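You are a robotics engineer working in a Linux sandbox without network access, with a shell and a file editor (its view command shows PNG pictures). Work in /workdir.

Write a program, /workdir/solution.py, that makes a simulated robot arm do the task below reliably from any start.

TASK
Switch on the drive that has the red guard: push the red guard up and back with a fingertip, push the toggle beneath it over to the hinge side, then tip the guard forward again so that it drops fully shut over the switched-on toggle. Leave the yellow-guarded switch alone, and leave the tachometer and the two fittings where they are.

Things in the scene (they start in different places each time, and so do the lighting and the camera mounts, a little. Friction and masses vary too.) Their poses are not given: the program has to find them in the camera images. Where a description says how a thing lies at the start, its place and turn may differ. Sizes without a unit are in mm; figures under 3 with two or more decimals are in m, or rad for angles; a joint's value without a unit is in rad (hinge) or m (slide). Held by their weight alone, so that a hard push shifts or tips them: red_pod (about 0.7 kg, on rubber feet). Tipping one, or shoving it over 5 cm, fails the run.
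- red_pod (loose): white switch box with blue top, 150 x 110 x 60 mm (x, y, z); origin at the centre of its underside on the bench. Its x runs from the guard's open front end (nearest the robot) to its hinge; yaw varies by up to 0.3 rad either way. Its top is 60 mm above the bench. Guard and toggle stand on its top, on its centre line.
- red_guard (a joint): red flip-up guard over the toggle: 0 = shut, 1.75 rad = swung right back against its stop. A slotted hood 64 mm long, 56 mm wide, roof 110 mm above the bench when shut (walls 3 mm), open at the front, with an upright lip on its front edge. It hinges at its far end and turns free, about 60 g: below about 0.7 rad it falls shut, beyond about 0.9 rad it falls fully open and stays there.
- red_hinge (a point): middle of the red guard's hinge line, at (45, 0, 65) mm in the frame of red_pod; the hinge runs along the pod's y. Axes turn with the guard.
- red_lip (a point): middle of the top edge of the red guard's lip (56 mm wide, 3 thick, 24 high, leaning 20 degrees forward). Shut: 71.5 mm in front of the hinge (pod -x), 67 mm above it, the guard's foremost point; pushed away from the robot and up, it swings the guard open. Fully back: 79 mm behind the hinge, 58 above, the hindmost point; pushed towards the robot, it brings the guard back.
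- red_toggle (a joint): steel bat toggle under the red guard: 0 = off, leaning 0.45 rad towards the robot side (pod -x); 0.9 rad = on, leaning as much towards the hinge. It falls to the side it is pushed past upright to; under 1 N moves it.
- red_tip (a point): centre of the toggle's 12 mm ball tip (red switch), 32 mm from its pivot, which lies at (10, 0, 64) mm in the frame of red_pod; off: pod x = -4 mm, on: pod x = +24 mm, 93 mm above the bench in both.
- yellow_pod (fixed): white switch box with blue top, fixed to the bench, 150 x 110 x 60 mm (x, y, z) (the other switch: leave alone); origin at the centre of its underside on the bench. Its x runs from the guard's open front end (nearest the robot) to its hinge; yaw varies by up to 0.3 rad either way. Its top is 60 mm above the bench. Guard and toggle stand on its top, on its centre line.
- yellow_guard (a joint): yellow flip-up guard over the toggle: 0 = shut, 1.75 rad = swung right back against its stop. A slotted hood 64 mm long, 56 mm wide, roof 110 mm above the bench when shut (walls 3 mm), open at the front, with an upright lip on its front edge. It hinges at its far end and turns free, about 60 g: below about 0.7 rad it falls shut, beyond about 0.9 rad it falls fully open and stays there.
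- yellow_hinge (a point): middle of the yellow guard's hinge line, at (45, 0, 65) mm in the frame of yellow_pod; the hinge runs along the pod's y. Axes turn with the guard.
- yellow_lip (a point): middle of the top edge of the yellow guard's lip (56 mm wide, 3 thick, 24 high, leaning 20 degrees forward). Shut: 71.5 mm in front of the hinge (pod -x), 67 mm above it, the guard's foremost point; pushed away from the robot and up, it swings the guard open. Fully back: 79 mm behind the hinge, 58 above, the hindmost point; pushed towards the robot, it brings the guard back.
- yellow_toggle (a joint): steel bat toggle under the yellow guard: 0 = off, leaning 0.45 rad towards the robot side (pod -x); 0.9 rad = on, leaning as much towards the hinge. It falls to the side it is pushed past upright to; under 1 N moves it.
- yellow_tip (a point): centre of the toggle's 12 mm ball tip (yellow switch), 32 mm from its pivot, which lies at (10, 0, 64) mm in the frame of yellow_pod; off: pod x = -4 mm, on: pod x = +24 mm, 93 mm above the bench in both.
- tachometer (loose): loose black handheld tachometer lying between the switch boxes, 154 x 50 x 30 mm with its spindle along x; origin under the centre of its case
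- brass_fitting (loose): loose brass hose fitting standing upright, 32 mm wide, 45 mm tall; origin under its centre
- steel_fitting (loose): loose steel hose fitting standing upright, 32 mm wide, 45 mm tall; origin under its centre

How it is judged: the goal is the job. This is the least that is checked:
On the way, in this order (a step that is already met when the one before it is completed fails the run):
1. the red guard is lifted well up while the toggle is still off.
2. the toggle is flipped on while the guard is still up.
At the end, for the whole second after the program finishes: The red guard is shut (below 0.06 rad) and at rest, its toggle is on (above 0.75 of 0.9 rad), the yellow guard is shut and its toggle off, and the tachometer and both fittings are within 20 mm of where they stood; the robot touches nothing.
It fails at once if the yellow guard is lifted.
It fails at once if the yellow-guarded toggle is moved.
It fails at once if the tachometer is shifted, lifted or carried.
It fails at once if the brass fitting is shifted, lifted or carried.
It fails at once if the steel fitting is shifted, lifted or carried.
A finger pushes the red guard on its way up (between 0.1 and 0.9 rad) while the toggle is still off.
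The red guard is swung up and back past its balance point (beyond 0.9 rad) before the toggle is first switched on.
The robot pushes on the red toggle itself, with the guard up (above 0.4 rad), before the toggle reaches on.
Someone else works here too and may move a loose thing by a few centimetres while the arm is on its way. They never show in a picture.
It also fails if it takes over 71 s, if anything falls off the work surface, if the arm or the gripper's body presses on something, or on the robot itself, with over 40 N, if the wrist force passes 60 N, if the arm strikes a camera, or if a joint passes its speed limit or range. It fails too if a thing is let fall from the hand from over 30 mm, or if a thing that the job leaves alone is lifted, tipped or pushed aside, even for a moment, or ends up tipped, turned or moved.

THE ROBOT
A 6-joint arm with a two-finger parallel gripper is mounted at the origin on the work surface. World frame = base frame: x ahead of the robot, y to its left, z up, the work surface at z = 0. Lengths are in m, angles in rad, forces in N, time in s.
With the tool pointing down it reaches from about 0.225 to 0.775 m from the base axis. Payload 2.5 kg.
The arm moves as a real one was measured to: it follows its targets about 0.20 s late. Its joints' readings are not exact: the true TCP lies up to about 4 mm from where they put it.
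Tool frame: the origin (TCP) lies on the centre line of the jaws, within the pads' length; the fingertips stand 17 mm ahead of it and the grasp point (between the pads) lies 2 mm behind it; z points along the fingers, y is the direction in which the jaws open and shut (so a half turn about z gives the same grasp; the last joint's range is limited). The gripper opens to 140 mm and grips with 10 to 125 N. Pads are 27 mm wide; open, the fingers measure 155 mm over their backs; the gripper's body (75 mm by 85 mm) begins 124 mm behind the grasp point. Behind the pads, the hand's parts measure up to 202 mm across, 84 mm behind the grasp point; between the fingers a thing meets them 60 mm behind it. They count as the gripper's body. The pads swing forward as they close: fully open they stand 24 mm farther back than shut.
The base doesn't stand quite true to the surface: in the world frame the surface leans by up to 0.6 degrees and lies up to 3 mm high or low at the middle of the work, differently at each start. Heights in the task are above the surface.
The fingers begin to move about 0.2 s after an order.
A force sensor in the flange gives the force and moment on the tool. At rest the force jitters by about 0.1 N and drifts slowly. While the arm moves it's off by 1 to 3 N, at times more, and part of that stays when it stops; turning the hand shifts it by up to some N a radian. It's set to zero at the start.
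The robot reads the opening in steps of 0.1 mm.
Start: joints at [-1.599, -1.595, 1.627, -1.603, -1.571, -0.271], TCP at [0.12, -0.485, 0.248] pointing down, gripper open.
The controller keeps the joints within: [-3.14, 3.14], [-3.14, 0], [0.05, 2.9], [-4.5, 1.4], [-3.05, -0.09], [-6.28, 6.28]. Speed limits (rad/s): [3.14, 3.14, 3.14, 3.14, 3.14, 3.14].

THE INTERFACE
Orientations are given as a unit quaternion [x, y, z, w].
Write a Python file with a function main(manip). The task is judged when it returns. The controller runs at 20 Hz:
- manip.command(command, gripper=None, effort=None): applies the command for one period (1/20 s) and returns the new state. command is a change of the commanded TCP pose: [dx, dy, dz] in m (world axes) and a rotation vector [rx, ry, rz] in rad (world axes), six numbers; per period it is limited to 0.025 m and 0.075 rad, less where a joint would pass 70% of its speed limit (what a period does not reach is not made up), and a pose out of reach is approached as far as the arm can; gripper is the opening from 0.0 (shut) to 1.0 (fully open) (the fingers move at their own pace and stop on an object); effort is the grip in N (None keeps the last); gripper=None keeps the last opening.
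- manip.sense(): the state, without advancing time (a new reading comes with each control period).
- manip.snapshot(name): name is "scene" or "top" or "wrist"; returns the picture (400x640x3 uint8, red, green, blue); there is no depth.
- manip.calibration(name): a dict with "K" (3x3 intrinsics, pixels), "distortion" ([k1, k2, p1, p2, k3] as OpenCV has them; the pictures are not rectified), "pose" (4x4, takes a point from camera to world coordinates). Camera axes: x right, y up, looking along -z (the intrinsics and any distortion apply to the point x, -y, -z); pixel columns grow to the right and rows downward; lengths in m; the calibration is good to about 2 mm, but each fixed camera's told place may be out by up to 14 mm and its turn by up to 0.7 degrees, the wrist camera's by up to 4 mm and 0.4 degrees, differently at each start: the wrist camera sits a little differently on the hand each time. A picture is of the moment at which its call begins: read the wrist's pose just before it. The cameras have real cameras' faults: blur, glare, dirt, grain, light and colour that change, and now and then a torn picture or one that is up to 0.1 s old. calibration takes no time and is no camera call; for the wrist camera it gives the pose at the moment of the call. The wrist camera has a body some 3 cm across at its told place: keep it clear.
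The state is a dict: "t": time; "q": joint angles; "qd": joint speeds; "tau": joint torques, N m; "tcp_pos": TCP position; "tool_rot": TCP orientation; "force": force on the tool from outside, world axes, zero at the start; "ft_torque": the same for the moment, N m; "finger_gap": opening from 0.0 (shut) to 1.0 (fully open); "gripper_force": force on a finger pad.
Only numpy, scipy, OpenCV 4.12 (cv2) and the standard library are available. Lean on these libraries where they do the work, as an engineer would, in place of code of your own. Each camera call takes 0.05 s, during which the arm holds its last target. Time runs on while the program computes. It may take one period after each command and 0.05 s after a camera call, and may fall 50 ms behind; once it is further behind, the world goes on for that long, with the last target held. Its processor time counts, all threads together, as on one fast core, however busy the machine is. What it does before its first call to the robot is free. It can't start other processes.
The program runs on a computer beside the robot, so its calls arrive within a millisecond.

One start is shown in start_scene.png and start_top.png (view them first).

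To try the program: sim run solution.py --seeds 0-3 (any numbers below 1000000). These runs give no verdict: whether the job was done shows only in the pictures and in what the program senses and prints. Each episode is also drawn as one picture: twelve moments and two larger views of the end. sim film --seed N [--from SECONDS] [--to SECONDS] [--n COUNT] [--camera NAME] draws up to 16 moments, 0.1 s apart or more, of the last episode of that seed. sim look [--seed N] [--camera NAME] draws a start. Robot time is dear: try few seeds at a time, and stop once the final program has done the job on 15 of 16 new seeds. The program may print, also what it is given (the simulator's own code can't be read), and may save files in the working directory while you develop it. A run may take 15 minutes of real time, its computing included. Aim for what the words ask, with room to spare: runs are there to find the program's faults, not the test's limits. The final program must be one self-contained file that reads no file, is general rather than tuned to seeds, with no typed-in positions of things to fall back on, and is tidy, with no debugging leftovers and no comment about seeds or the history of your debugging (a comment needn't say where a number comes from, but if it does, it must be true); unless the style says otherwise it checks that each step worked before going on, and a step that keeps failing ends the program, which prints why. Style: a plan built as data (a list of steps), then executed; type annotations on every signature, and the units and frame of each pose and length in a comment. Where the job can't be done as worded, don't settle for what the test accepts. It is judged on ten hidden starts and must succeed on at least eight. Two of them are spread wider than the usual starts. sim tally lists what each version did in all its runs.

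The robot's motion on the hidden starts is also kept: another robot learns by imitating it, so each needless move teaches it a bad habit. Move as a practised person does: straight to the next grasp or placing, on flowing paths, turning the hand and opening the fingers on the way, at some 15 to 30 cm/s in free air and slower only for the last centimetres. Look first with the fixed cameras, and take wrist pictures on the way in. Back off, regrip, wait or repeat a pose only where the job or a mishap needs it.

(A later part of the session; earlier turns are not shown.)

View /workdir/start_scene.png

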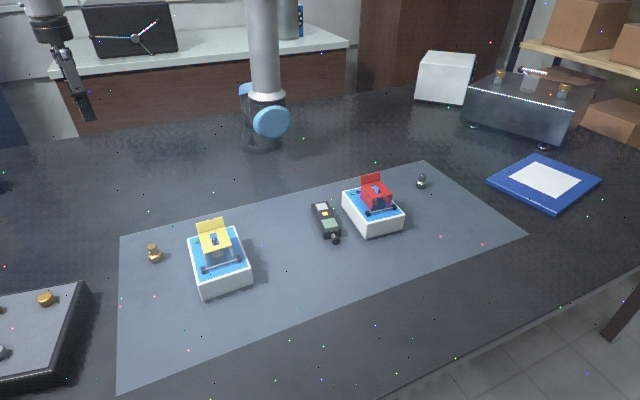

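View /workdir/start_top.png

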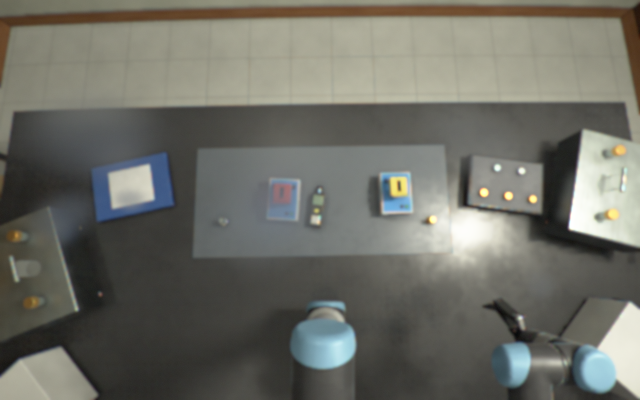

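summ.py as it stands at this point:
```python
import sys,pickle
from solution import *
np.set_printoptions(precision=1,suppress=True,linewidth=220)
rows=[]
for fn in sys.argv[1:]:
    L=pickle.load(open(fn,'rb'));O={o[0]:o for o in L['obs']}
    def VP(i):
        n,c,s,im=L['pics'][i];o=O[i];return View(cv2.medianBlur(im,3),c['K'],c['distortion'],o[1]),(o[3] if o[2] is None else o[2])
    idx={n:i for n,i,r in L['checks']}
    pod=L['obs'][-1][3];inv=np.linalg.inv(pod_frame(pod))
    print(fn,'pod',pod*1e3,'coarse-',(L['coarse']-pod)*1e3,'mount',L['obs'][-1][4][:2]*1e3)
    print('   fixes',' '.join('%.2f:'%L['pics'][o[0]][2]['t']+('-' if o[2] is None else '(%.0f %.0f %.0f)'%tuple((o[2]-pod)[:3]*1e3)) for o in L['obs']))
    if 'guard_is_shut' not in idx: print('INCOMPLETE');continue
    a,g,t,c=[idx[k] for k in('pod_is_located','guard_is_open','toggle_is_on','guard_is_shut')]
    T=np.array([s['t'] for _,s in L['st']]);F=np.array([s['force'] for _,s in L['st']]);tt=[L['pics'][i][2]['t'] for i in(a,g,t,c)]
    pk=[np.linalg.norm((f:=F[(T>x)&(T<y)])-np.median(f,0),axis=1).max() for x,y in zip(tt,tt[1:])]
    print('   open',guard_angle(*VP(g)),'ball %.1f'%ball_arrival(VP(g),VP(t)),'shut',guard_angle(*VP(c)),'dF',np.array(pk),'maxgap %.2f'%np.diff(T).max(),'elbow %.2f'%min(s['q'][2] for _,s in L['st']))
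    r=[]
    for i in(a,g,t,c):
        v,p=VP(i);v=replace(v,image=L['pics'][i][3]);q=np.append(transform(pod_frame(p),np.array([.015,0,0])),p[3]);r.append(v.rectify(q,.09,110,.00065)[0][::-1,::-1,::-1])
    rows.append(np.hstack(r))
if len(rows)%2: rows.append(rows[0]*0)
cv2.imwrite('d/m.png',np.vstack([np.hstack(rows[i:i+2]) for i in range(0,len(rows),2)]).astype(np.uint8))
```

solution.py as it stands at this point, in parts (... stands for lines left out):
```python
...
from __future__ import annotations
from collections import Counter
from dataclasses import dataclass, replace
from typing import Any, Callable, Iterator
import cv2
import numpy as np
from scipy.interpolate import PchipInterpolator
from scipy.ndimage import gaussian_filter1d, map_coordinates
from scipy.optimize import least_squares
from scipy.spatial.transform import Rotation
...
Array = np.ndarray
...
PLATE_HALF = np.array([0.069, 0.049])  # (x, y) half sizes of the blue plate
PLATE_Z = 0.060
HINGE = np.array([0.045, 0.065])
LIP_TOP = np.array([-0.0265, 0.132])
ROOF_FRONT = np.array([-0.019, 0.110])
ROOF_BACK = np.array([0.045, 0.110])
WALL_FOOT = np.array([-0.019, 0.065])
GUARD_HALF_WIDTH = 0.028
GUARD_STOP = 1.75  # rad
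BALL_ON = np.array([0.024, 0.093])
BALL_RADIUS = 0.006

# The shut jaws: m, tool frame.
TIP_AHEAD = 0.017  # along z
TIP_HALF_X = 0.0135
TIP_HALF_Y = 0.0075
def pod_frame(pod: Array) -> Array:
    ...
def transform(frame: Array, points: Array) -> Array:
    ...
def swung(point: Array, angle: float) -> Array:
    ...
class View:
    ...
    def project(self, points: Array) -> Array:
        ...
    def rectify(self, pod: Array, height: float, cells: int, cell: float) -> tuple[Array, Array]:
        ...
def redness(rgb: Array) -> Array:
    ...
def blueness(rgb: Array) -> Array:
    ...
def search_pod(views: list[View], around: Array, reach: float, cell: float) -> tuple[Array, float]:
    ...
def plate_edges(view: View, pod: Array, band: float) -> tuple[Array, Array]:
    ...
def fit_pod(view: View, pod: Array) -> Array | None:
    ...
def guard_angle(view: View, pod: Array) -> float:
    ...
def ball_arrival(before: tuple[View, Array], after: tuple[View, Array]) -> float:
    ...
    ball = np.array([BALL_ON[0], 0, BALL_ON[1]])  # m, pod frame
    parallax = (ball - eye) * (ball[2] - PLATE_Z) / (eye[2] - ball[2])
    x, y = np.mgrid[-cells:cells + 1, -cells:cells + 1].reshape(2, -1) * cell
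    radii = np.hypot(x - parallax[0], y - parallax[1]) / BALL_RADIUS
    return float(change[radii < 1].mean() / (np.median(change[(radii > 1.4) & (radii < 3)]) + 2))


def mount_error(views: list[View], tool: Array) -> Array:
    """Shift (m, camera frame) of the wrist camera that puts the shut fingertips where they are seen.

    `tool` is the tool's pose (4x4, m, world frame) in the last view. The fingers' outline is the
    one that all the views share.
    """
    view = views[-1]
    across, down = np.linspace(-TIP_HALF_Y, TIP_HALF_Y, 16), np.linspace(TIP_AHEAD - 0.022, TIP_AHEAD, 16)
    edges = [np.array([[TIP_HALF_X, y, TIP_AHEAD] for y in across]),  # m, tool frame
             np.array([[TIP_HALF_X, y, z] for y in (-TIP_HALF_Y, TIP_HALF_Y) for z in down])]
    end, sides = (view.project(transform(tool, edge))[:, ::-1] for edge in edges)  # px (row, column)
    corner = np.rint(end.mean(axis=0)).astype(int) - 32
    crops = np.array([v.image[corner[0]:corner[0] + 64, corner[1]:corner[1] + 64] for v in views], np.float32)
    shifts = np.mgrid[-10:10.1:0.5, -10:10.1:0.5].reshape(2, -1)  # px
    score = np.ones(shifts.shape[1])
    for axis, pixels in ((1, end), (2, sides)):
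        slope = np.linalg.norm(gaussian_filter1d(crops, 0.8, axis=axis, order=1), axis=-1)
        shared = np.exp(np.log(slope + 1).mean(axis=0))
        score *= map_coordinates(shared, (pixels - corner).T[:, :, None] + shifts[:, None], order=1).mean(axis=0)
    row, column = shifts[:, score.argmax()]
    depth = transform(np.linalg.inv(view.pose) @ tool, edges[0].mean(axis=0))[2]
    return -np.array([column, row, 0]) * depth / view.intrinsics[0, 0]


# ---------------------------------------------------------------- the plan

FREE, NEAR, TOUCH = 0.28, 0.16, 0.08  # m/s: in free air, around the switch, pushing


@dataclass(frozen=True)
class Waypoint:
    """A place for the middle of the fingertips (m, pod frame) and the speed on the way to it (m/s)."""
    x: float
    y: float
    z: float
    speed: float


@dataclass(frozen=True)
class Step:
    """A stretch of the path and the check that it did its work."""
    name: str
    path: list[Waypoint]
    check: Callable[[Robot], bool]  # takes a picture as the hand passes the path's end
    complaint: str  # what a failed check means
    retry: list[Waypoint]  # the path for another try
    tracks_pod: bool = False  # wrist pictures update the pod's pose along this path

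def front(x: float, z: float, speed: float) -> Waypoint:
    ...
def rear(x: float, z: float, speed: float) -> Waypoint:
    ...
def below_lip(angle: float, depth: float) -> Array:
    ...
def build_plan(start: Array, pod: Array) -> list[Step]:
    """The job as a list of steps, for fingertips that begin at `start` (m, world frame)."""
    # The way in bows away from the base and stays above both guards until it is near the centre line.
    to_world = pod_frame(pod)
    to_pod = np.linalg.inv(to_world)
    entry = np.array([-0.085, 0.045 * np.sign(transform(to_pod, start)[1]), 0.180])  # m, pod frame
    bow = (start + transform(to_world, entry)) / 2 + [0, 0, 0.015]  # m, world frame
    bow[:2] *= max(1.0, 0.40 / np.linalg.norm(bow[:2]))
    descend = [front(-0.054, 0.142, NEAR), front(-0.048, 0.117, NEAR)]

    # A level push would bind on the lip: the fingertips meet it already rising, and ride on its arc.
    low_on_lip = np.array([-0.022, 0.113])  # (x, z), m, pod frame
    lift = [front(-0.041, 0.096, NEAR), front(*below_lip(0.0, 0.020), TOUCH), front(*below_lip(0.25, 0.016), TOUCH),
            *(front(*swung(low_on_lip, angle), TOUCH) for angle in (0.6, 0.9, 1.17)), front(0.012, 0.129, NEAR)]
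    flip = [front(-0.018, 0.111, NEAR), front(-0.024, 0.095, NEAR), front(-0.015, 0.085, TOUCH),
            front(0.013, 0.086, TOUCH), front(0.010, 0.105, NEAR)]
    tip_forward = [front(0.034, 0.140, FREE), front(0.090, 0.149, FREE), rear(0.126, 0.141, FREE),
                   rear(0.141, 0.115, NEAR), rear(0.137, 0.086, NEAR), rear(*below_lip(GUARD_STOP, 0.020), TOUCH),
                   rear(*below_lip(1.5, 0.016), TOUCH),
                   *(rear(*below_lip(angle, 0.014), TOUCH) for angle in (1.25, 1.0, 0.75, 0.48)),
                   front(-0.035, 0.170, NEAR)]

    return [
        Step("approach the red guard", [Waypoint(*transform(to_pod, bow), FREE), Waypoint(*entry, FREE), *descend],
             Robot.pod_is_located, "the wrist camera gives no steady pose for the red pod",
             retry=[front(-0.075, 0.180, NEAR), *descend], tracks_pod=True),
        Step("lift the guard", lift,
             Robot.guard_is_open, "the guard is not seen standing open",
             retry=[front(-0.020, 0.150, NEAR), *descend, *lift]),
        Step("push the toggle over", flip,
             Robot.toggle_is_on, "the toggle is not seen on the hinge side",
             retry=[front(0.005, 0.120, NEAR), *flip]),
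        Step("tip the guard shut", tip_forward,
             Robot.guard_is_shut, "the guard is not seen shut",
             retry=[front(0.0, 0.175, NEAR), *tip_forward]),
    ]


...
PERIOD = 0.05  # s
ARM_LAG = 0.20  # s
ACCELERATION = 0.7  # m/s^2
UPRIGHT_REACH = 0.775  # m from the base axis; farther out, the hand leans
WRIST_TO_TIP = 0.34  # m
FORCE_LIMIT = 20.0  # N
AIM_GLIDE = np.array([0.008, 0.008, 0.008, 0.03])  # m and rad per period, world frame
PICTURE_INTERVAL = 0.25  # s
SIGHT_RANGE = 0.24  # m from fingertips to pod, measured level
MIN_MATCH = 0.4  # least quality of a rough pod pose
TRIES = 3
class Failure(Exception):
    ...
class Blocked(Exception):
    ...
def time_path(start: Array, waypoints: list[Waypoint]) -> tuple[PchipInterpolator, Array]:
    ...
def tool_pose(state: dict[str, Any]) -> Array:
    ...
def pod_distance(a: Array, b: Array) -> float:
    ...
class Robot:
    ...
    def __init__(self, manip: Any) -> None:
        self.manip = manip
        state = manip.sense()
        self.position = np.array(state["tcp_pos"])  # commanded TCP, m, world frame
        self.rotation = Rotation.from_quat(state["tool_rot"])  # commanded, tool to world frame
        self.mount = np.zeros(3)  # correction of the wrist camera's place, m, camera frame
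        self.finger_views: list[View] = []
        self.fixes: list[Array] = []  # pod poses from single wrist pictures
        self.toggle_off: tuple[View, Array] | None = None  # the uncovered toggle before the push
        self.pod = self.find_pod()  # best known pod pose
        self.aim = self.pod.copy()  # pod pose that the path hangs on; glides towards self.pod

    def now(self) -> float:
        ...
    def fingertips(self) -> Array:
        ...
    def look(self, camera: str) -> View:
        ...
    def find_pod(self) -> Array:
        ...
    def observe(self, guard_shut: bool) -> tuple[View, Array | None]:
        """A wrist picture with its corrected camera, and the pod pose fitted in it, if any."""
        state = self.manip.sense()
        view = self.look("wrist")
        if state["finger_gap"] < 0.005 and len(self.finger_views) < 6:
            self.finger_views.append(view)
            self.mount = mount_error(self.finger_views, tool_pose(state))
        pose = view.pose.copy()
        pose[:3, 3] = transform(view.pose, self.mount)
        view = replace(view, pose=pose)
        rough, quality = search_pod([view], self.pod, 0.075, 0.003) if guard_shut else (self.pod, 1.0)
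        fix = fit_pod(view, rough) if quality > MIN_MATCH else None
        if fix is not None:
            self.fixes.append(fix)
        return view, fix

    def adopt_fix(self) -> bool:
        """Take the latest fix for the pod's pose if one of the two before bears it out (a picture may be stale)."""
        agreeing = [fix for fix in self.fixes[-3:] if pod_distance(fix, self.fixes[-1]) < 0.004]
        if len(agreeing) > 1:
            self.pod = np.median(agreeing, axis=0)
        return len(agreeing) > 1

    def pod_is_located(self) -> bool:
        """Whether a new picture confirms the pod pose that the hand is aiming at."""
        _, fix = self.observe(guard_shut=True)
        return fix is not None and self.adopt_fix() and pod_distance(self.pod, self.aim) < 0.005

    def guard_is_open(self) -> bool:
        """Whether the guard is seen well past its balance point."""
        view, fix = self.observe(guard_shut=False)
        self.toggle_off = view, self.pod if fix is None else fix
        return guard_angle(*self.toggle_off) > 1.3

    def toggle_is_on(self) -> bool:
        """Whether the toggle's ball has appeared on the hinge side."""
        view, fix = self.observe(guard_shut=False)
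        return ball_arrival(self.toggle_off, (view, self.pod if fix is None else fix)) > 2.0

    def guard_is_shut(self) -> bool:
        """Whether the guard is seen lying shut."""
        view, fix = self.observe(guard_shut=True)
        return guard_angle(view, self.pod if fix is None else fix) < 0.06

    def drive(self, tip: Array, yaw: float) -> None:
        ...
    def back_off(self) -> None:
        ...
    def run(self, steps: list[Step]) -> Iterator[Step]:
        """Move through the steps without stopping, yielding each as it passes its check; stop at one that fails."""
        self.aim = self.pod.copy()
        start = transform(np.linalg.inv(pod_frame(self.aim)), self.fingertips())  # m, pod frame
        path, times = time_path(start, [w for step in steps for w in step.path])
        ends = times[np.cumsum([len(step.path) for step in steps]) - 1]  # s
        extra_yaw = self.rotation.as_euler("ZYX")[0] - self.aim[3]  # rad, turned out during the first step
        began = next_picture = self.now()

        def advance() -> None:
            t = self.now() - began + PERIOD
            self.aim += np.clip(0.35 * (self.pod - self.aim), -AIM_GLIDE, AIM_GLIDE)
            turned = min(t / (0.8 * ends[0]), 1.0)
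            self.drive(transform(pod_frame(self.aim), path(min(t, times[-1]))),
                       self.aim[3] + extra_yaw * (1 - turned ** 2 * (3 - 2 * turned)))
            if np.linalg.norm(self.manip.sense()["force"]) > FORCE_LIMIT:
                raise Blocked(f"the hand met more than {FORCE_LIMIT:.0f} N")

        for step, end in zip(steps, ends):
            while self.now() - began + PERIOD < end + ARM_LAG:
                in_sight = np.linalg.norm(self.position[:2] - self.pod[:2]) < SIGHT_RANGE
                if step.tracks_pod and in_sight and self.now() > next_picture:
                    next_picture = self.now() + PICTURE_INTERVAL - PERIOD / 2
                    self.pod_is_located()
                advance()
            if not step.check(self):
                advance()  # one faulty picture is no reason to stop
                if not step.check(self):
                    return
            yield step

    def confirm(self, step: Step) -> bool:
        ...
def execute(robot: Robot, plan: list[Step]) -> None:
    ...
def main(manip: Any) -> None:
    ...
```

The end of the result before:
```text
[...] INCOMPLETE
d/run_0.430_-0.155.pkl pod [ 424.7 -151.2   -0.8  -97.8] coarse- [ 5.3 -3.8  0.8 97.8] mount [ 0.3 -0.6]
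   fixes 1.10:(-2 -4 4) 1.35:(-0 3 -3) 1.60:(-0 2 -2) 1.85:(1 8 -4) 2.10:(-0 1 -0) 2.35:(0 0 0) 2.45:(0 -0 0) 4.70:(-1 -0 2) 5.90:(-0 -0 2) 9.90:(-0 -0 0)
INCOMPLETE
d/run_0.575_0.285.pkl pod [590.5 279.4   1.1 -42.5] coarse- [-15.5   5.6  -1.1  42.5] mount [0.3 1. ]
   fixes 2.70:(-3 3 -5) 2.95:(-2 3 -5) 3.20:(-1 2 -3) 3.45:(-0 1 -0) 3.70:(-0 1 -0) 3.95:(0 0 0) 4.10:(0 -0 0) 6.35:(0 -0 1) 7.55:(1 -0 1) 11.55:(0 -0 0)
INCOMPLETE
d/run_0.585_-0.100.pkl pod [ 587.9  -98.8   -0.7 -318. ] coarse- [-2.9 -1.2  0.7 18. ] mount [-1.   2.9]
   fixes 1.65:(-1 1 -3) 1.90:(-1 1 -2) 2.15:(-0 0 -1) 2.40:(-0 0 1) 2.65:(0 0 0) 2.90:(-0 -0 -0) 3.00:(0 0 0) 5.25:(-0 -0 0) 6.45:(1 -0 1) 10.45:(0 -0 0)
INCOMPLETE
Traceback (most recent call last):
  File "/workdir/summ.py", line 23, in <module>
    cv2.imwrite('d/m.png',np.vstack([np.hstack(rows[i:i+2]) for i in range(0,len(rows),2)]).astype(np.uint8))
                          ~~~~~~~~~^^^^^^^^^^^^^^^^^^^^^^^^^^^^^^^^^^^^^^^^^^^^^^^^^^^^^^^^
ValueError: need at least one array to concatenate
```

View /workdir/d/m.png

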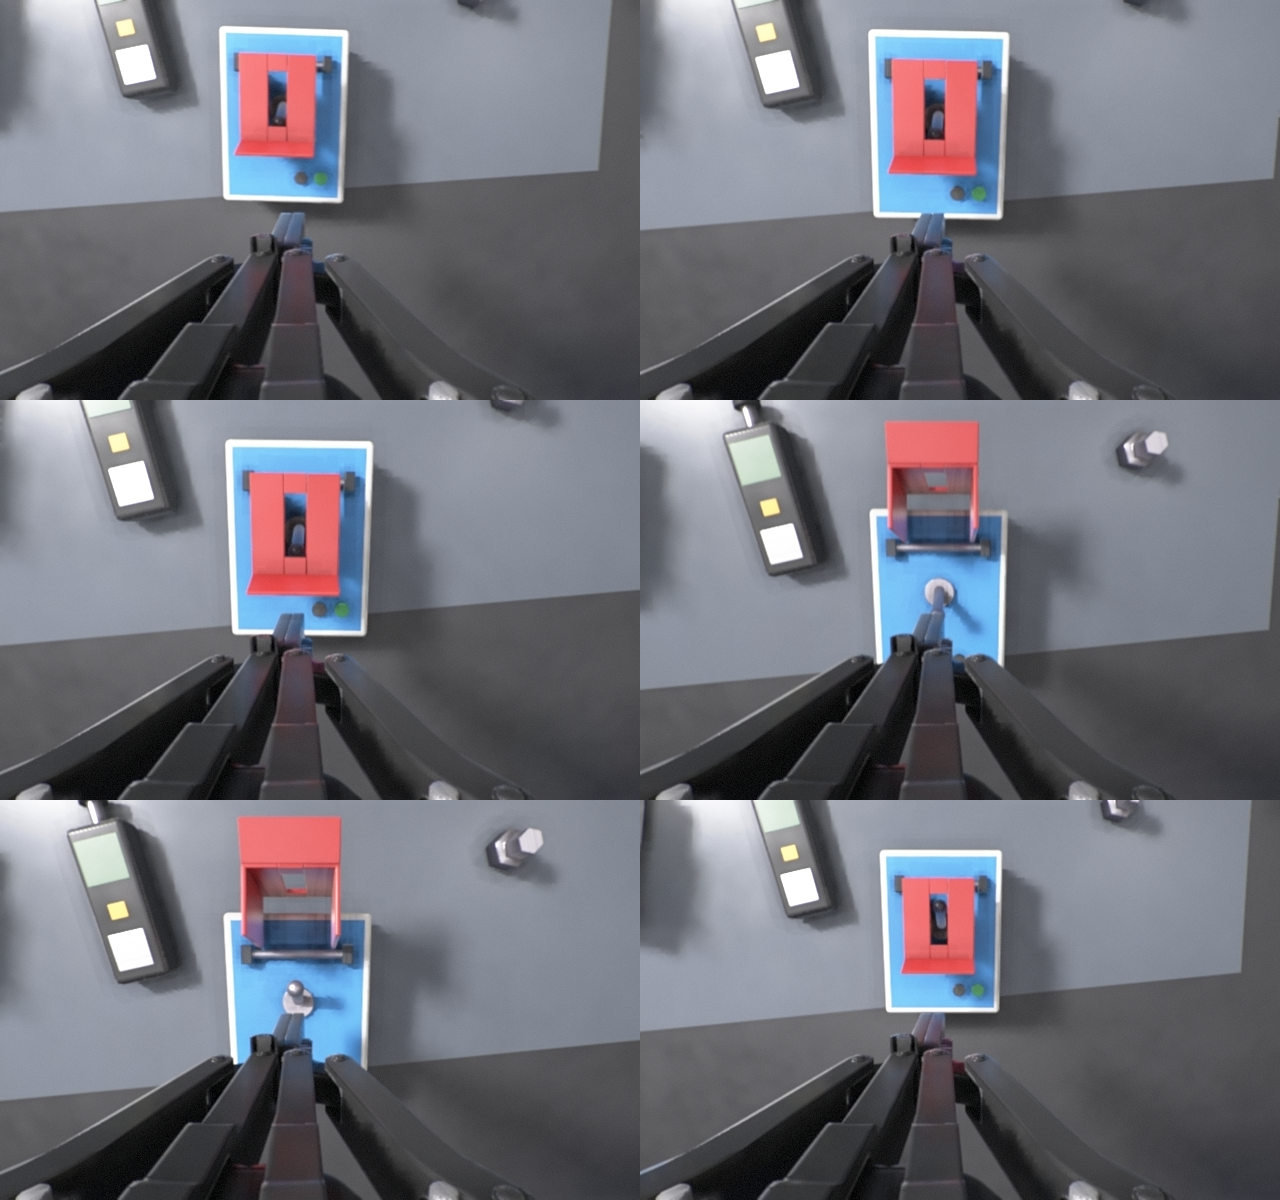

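```bash
cd /workdir; sed -i 's/job_is_done/guard_is_shut/' wrap.py; sed -i "s/    if 'guard_is_shut' not in idx: print/    idx.setdefault('guard_is_shut',len(L['pics'])-1)\n    if 'toggle_is_on' not in idx: print/" summ.py; python3 summ.py $(grep -o 'd/run_[^ ]*' d/out.txt) | grep open
```

View /workdir/d/m.png

```text
   open 1.75 ball 3.8 shut 0.0 dF [1.7 1.6 2.6] maxgap 0.10 elbow 0.94
   open 1.75 ball 5.7 shut 0.0 dF [1.8 1.4 2.3] maxgap 0.10 elbow 1.60
   open 1.75 ball 4.2 shut 0.0 dF [1.9 1.8 2.3] maxgap 0.10 elbow 0.92
   open 1.75 ball 4.8 shut 0.0 dF [2.1 2.1 2.1] maxgap 0.10 elbow 1.08
```

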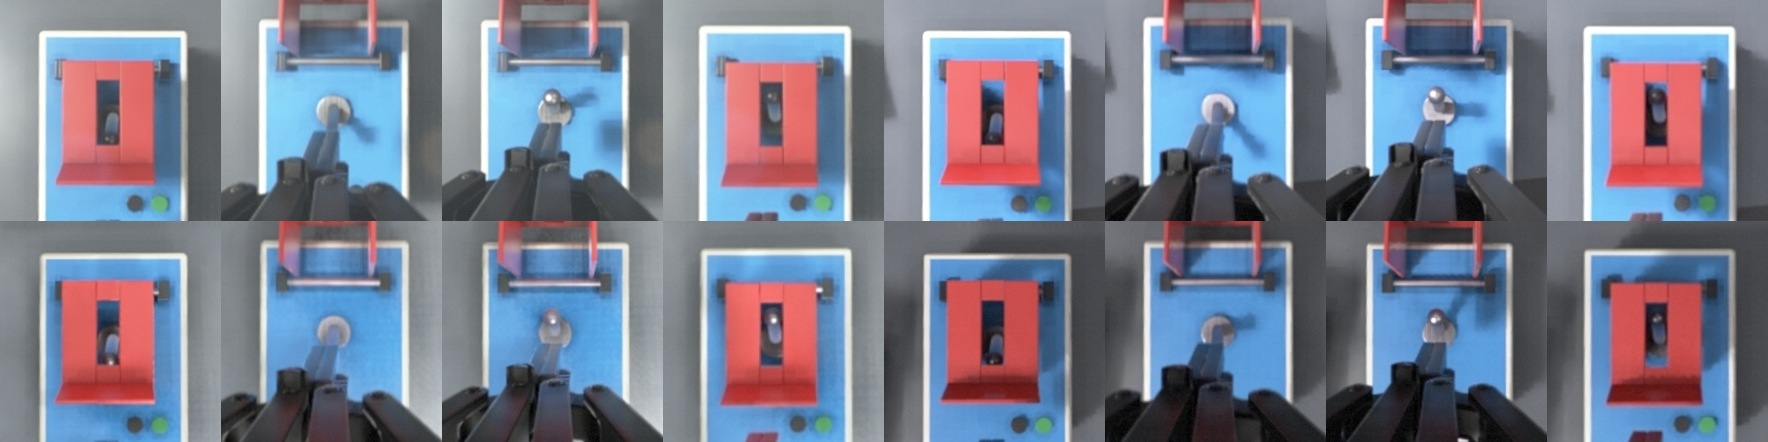

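```bash
cd /workdir; head -8 ed.py > edh.py; cat edh.py - > ed2.py <<'E'
rep("    tracks_pod: bool = False  # wrist pictures update the pod's pose along this path\n","    watch: Callable[[Robot], None] | None = None  # takes the wrist pictures wanted along the path\n")
rep("tracks_pod=True","watch=Robot.watch_pod")
rep("retry=[front(0.005, 0.120, NEAR), *flip])","retry=[front(0.005, 0.120, NEAR), *flip], watch=Robot.watch_toggle)")
rep("self.toggle_off: tuple[View, Array] | None = None  # the uncovered toggle before the push","self.toggle_off: list[tuple[View, Array]] = []  # the uncovered toggle before the push, with pod poses\n        self.last_picture = -np.inf  # s")
rep('''        view = self.look("wrist")
''','''        view, self.last_picture = self.look("wrist"), state["t"]
''')
rep('''        self.toggle_off = view, self.pod if fix is None else fix
        return guard_angle(*self.toggle_off) > 1.3
''','''        self.toggle_off = [(view, self.pod if fix is None else fix)]
        return guard_angle(*self.toggle_off[0]) > 1.3

    def watch_toggle(self) -> None:
        """Take a second picture of the toggle on the way down to it, in case the first was faulty."""
        if len(self.toggle_off) < 2:
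            view, fix = self.observe(guard_shut=False)
            self.toggle_off.append((view, self.pod if fix is None else fix))
''')
rep("        return ball_arrival(self.toggle_off, (view, self.pod if fix is None else fix)) > 2.0","        after = view, self.pod if fix is None else fix\n        return any(ball_arrival(before, after) > 2.0 for before in self.toggle_off)")
rep("    def pod_is_located",'''    def watch_pod(self) -> None:
        """Follow the pod from when it comes into the wrist camera's sight, since someone may move it."""
        if np.linalg.norm(self.position[:2] - self.pod[:2]) < SIGHT_RANGE:
            self.pod_is_located()

    def pod_is_located''')
between("                in_sight =","                advance()",'''                if step.watch and self.now() - self.last_picture > PICTURE_INTERVAL - PERIOD / 2:
                    step.watch(self)
''')
rep("began = next_picture = ","began = ")
open('solution.py','w').write(s)
E
python3 ed2.py
cat > fault.py <<'E'

_bp=build_plan
def build_plan(start,pod):
    p=_bp(start,pod)
    p[1]=replace(p[1],path=p[1].path[:3]+[front(-0.04,0.125,NEAR)])
    p[2]=replace(p[2],path=[front(-0.045,0.125,0.01)]+p[2].path[:3]+[front(-0.015,0.11,NEAR),front(0.011,0.112,NEAR)])
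    p[3]=replace(p[3],path=p[3].path[:3]+[front(-0.035,0.17,NEAR)])
    return p
_ba=ball_arrival
def ball_arrival(a,b):
    r=_ba(a,b);print('ball %.1f'%r,end=' ');return r
_fp=Robot.find_pod
Robot.find_pod=lambda s:_fp(s)+[0.035,-0.03,0,0]
E
cat solution.py fault.py wrap.py > devf.py; sim run devf.py --seeds 6-7 | tee d/out.txt; python3 summ.py $(grep -o 'd/run_[^ ]*' d/out.txt)
```

View /workdir/d/m.png

```text
seed 6: ran (28.15 s)
  peaks (forces smoothed over 0.04 s; joint_speed as a share of its limit): {'wrist_N': 9.33, 'joint_speed': 0.25}
  printed:
    Trying again to lift the guard: the guard is not seen standing open
    ball 0.9 ball 1.0 ball 1.2 ball 1.1 ball 1.0 ball 1.0 ball 1.2 ball 1.1 ball 1.5 ball 1.5 Trying again to push the toggle over: the toggle is not seen on the hinge side
    ball 3.0 Trying again to tip the guard shut: the guard is not seen shut
    Done: the toggle is on and the red guard is shut.
    d/run_0.545_0.155.pkl p0 p0 p0 p0 p1 p1 p1 g0 g0 g0 g0 g0 c0 g1 t0 t0 t0 t0 t0 c0 t1 g0 g0 g0 g0 g0 c0 g1
seed 7: ran (27.25 s)
  peaks (forces smoothed over 0.04 s; joint_speed as a share of its limit): {'wrist_N': 2.01, 'joint_speed': 0.25}
  printed:
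    Trying again to lift the guard: the guard is not seen standing open
    ball 1.1 ball 1.2 ball 1.6 ball 0.9 ball 1.7 ball 1.3 ball 1.9 ball 1.6 ball 1.6 ball 1.5 Trying again to push the toggle over: the toggle is not seen on the hinge side
    ball 8.4 Trying again to tip the guard shut: the guard is not seen shut
    Done: the toggle is on and the red guard is shut.
    d/run_0.570_-0.165.pkl p0 p0 p0 p0 p1 p1 p1 g0 g0 g0 g0 g0 c0 g1 t0 t0 t0 t0 t0 c0 t1 g0 g0 g0 g0 g0 c0 g1
seed 6 drawn, picture: /workdir/pics/film_12_6.png
seed 7 drawn, picture: /workdir/pics/film_12_7.png
2 run
d/run_0.545_0.155.pkl pod [ 516.   178.4    8.3 -171.4] coarse- [ 29.  -23.4  -8.3 -68.6] mount [-0.6 -1.9]
   fixes 2.25:(-4 -3 1) 2.50:(-3 1 -3) 2.75:(-2 1 -2) 3.00:(-2 7 1) 3.25:(-1 1 -2) 3.50:(-1 1 -2) 3.65:(-1 1 -1) 5.00:(-1 1 -1) 5.10:(-1 1 -1) 5.30:(-1 1 -1) 5.50:(-1 1 -1) 5.70:(-1 1 -1) 9.35:(-1 0 -1) 9.60:(-0 0 -1) 16.50:(-0 0 -0) 16.60:(-0 0 -1) 16.80:(1 -0 1) 17.00:(0 -0 -0) 17.20:(0 0 0) 18.95:(-0 0 0) 21.35:- 21.45:- 21.65:- 21.85:- 22.05:- 26.80:(-1 1 -1)
   open 1.75 ball 3.0 shut 0.0 dF [1.8 3.  2.4] maxgap 0.10 elbow 1.31
d/run_0.570_-0.165.pkl pod [ 542.  -141.2    3.6 -143.9] coarse- [ 28.  -23.8  -3.6  83.9] mount [ 1.3 -1.3]
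   fixes 1.45:- 1.70:(-3 3 -3) 1.95:(-2 1 -1) 2.20:(-2 1 -1) 2.45:(-2 1 -2) 2.70:(-1 1 -1) 2.80:(-1 1 -1) 4.10:(-1 1 -2) 4.20:(-1 1 -1) 4.40:(-1 1 -1) 4.60:(-1 1 -1) 4.80:(-1 1 -1) 8.45:(-5 1 -1) 8.70:(-0 0 0) 15.60:(-0 0 0) 15.70:(-0 0 0) 15.90:(1 -0 2) 16.10:(-0 0 0) 16.30:(0 -0 0) 18.05:(0 0 -0) 20.45:- 20.55:- 20.75:- 20.95:- 21.15:- 25.90:(-1 0 -1)
   open 1.75 ball 8.4 shut 0.0 dF [1.6 2.  2.3] maxgap 0.10 elbow 1.21
```

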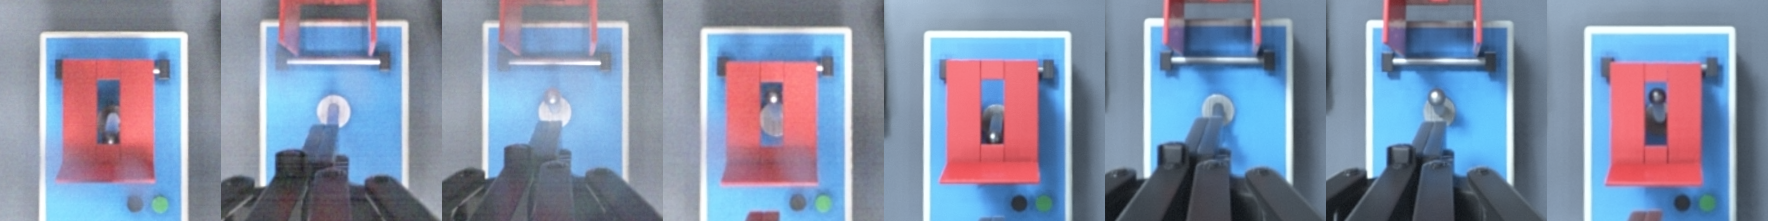

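```bash
cd /workdir; cat > a3.py <<'E'
import sys,pickle,glob
from solution import *
np.set_printoptions(precision=2,suppress=True,linewidth=220)
L=pickle.load(open('d/run_0.545_0.155.pkl','rb'));inv=np.linalg.inv(pod_frame(L['obs'][-1][3]))
F=np.array([s['force'] for _,s in L['st']]);d=F-np.median(F,0)
for (_,s),f in zip(L['st'],d):
    if np.linalg.norm(f)>3.5 and s['t']>3.5: print(round(s['t'],2),1e3*transform(inv@tool_pose(s),np.array([.0135,0,.017])),f)
def alt(before,after):
    cell,cells,slack=.0005,64,8;P=[]
    for (view,pod),size in((before,cells+slack),(after,cells)):
        c=np.append(transform(pod_frame(pod),np.array([BALL_ON[0],0,0])),pod[3]);P.append(cv2.GaussianBlur(view.rectify(c,PLATE_Z,size,cell)[0],(0,0),1.0))
    old,new=P;c,r=cv2.minMaxLoc(cv2.matchTemplate(old,new,cv2.TM_CCOEFF_NORMED))[3];old=old[r:r+129,c:c+129]
    return np.vstack([old[::-1,::-1],new[::-1,::-1],np.clip(3*abs(old-new),0,255)[::-1,::-1]]),(r,c)
I=[]
for fn in sorted(glob.glob('d/run_*')):
    L=pickle.load(open(fn,'rb'));O={o[0]:o for o in L['obs']}
    def VP(i):
        n,c,s,im=L['pics'][i];o=O[i];return View(cv2.medianBlur(im,3),c['K'],c['distortion'],o[1]),(o[3] if o[2] is None else o[2])
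    g=[i for n,i,r in L['checks'] if n=='guard_is_open'][-1];T=[i for n,i,r in L['checks'] if n=='toggle_is_on']
    for t in T[-3:]:
        im,sh=alt(VP(g),VP(t));I.append(im);print(fn,t,sh)
cv2.imwrite('d/m.png',cv2.resize(np.hstack(I)[...,::-1],None,fx=1.4,fy=1.4).astype(np.uint8))
E
python3 a3.py
```

View /workdir/d/m.png

```text
d/run_0.430_-0.155.pkl 10 (7, 8)
d/run_0.545_0.155.pkl 19 (9, 7)
d/run_0.545_0.155.pkl 20 (9, 7)
d/run_0.545_0.155.pkl 21 (9, 8)
d/run_0.570_-0.165.pkl 19 (9, 7)
d/run_0.570_-0.165.pkl 20 (9, 7)
d/run_0.570_-0.165.pkl 21 (9, 9)
d/run_0.575_0.285.pkl 10 (9, 8)
d/run_0.585_-0.100.pkl 10 (9, 8)
d/run_0.605_0.205.pkl 10 (9, 8)
```

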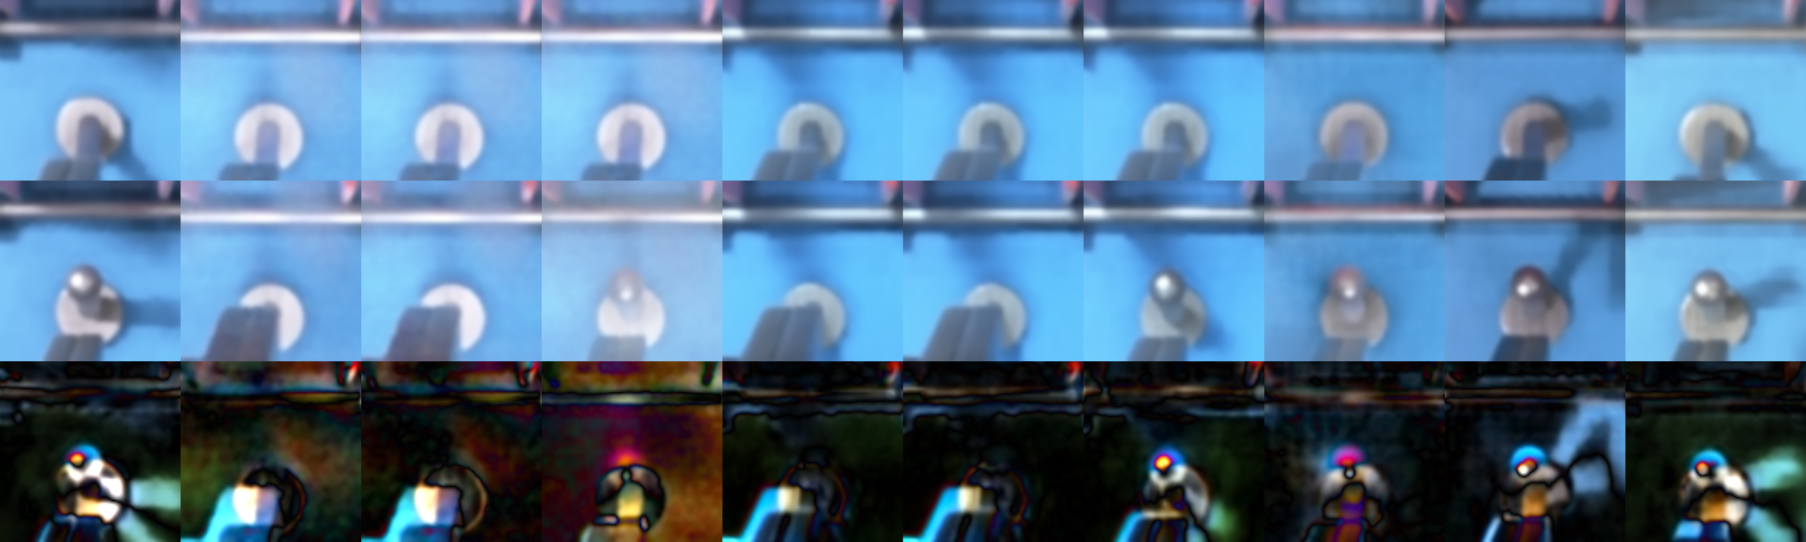

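```bash
cd /workdir; cat edh.py - > ed3.py <<'E'
between("def ball_arrival","def mount_error",'''def ball_evidence(view: View, pod: Array) -> float:
    """How many times better the toggle's outline fits with the ball on the hinge side than without it.

    Switched on, the ball juts out from the toggle's round nut over the blue plate.
    """
    cell, cells, slack = 0.0005, 80, 6  # m; half size of the patch and the play allowed, in cells
    eye = transform(np.linalg.inv(pod_frame(pod)), view.pose[:3, 3])  # m, pod frame
    x, y = np.mgrid[-cells:cells + 1, -cells:cells + 1] * cell

    def hidden_by(centre: Array, radius: float) -> Array:
        scale = (eye[2] - PLATE_Z) / (eye[2] - centre[1])
        return np.hypot(x - eye[0] - scale * (centre[0] - eye[0]), y - eye[1] * (1 - scale)) < scale * radius

    nut, ball = hidden_by(PIVOT, NUT_RADIUS), hidden_by(BALL_ON, BALL_RADIUS)
    rows, columns = np.nonzero((x > PIVOT[0] + 0.002) & (x < BALL_ON[0] + 0.008) & (np.abs(y) < 0.018))
    top, bottom, left, right = rows.min(), rows.max(), columns.min(), columns.max()
    blue = blueness(view.rectify(pod, PLATE_Z, cells, cell)[0])[top - slack:bottom + slack, left - slack:right + slack]
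    misfits = []
    for hidden in (nut, nut | ball):
        outline = cv2.GaussianBlur((~hidden).astype(np.float32), (0, 0), 2.5)[top:bottom, left:right]
        misfits.append(1.001 - cv2.matchTemplate(blue, outline, cv2.TM_CCOEFF_NORMED).max())
    return float(misfits[0] / misfits[1])


''')
rep("BALL_ON = np","PIVOT = np.array([0.010, 0.064])\nNUT_RADIUS = 0.011\nBALL_ON = np")
rep(", watch=Robot.watch_toggle","")
between("        self.toggle_off: list","        self.last_picture = -np","")
between("        self.toggle_off = [(view","    def toggle_is_on","        return guard_angle(view, self.pod if fix is None else fix) > 1.3\n\n")
between("        after = view,","    def guard_is_shut","        return ball_evidence(view, self.pod if fix is None else fix) > 1.0\n\n")
open('solution.py','w').write(s)
E
python3 ed3.py; sed -i 's/ball_arrival(VP(g),VP(t))/ball_evidence(*VP(t))/' summ.py
cat > a3.py <<'E'
import sys,pickle,glob
from solution import *
np.set_printoptions(precision=2,suppress=True,linewidth=220)
for fn in sorted(glob.glob('d/run_*')):
    L=pickle.load(open(fn,'rb'));O={o[0]:o for o in L['obs']}
    def VP(i):
        n,c,s,im=L['pics'][i];o=O[i];return View(cv2.medianBlur(im,3),c['K'],c['distortion'],o[1]),(o[3] if o[2] is None else o[2])
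    g=[i for n,i,r in L['checks'] if n=='guard_is_open'][-1];T=[i for n,i,r in L['checks'] if n=='toggle_is_on']
    print('off',np.array([ball_evidence(*VP(i)) for i in range(g,T[-1])]),'on %.2f'%ball_evidence(*VP(T[-1])))
L=pickle.load(open('d/run_0.545_0.155.pkl','rb'));inv=np.linalg.inv(pod_frame(L['obs'][-1][3]))
from scipy.ndimage import median_filter
F=np.array([s['force'] for _,s in L['st']]);d=F-median_filter(F,(21,1))
for k in sorted(np.argsort(-np.linalg.norm(d,axis=1))[:10]):
    s=L['st'][k][1];print(round(s['t'],2),1e3*transform(inv@tool_pose(s),np.array([.0135,0,.017])),d[k],F[k],s['finger_gap'])
E
python3 a3.py; sim tally
```

View /workdir/pics/film_12_6.png

```text
off [0.1] on 6.29
off [0.26 0.23 0.21 0.26 0.23 0.25 0.23] on 3.82
off [0.1  0.06 0.07 0.09 0.14 0.19 0.19] on 4.46
off [0.08] on 7.97
off [0.07] on 9.50
off [0.13] on 3.82
0.75 [-225.01 -675.04  222.39] [-1.01 -0.31  1.87] [-1.91 -0.8   1.96] 0.21498571428571425
1.55 [-112.25 -478.7   215.2 ] [ 1.81 -0.65  1.79] [-1.19 -0.85  1.75] 0.0
2.5 [ -64.75 -216.49  198.49] [ 0.9  -1.95  1.13] [-4.18 -2.44  1.01] 0.0
2.65 [ -59.91 -175.32  193.74] [-0.58 -1.66  1.58] [-5.7  -2.26  1.47] 0.0
2.95 [-50.57 -93.41 180.78] [ 0.1  -1.62 -1.39] [-5.32 -2.22 -1.05] 0.0
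3.1 [-57.73 -55.05 174.69] [ 0.15  1.93 -0.1 ] [-5.42  0.98  0.31] 0.0
18.35 [-11.08   0.04  86.59] [-2.1   0.    1.57] [-7.74 -1.06  1.72] 0.0
18.4 [-7.78  0.19 86.33] [0.23 0.69 2.19] [-5.48 -0.38  2.32] 0.0
19.6 [113.14   0.14 146.52] [ 0.   -0.64  1.81] [-5.02 -1.51  1.96] 0.0
26.35 [ 14.06   0.07 147.29] [ 0.25  0.14 -2.  ] [-4.96 -0.88 -1.88] 0.0
version 1, probe.py: 1 runs, on seeds 0; peak wrist force 0 N, highest fall 0 mm, largest shift of a thing to be left alone 0 mm
version 2, probe.py: 4 runs, on seeds 2-5; peak wrist force 2 N, highest fall 0 mm, largest shift of a thing to be left alone 0 mm
version 3, dev.py: 1 runs, on seeds 3; peak wrist force 9 N, highest fall 0 mm, largest shift of a thing to be left alone 0 mm
version 4, dev.py: 4 runs, on seeds 2-5; peak wrist force 1 N, highest fall 0 mm, largest shift of a thing to be left alone 0 mm
version 5, devf.py: 2 runs, on seeds 6-7; peak wrist force 9 N, highest fall 0 mm, largest shift of a thing to be left alone 0 mm
The program as it stands hasn't run.
```

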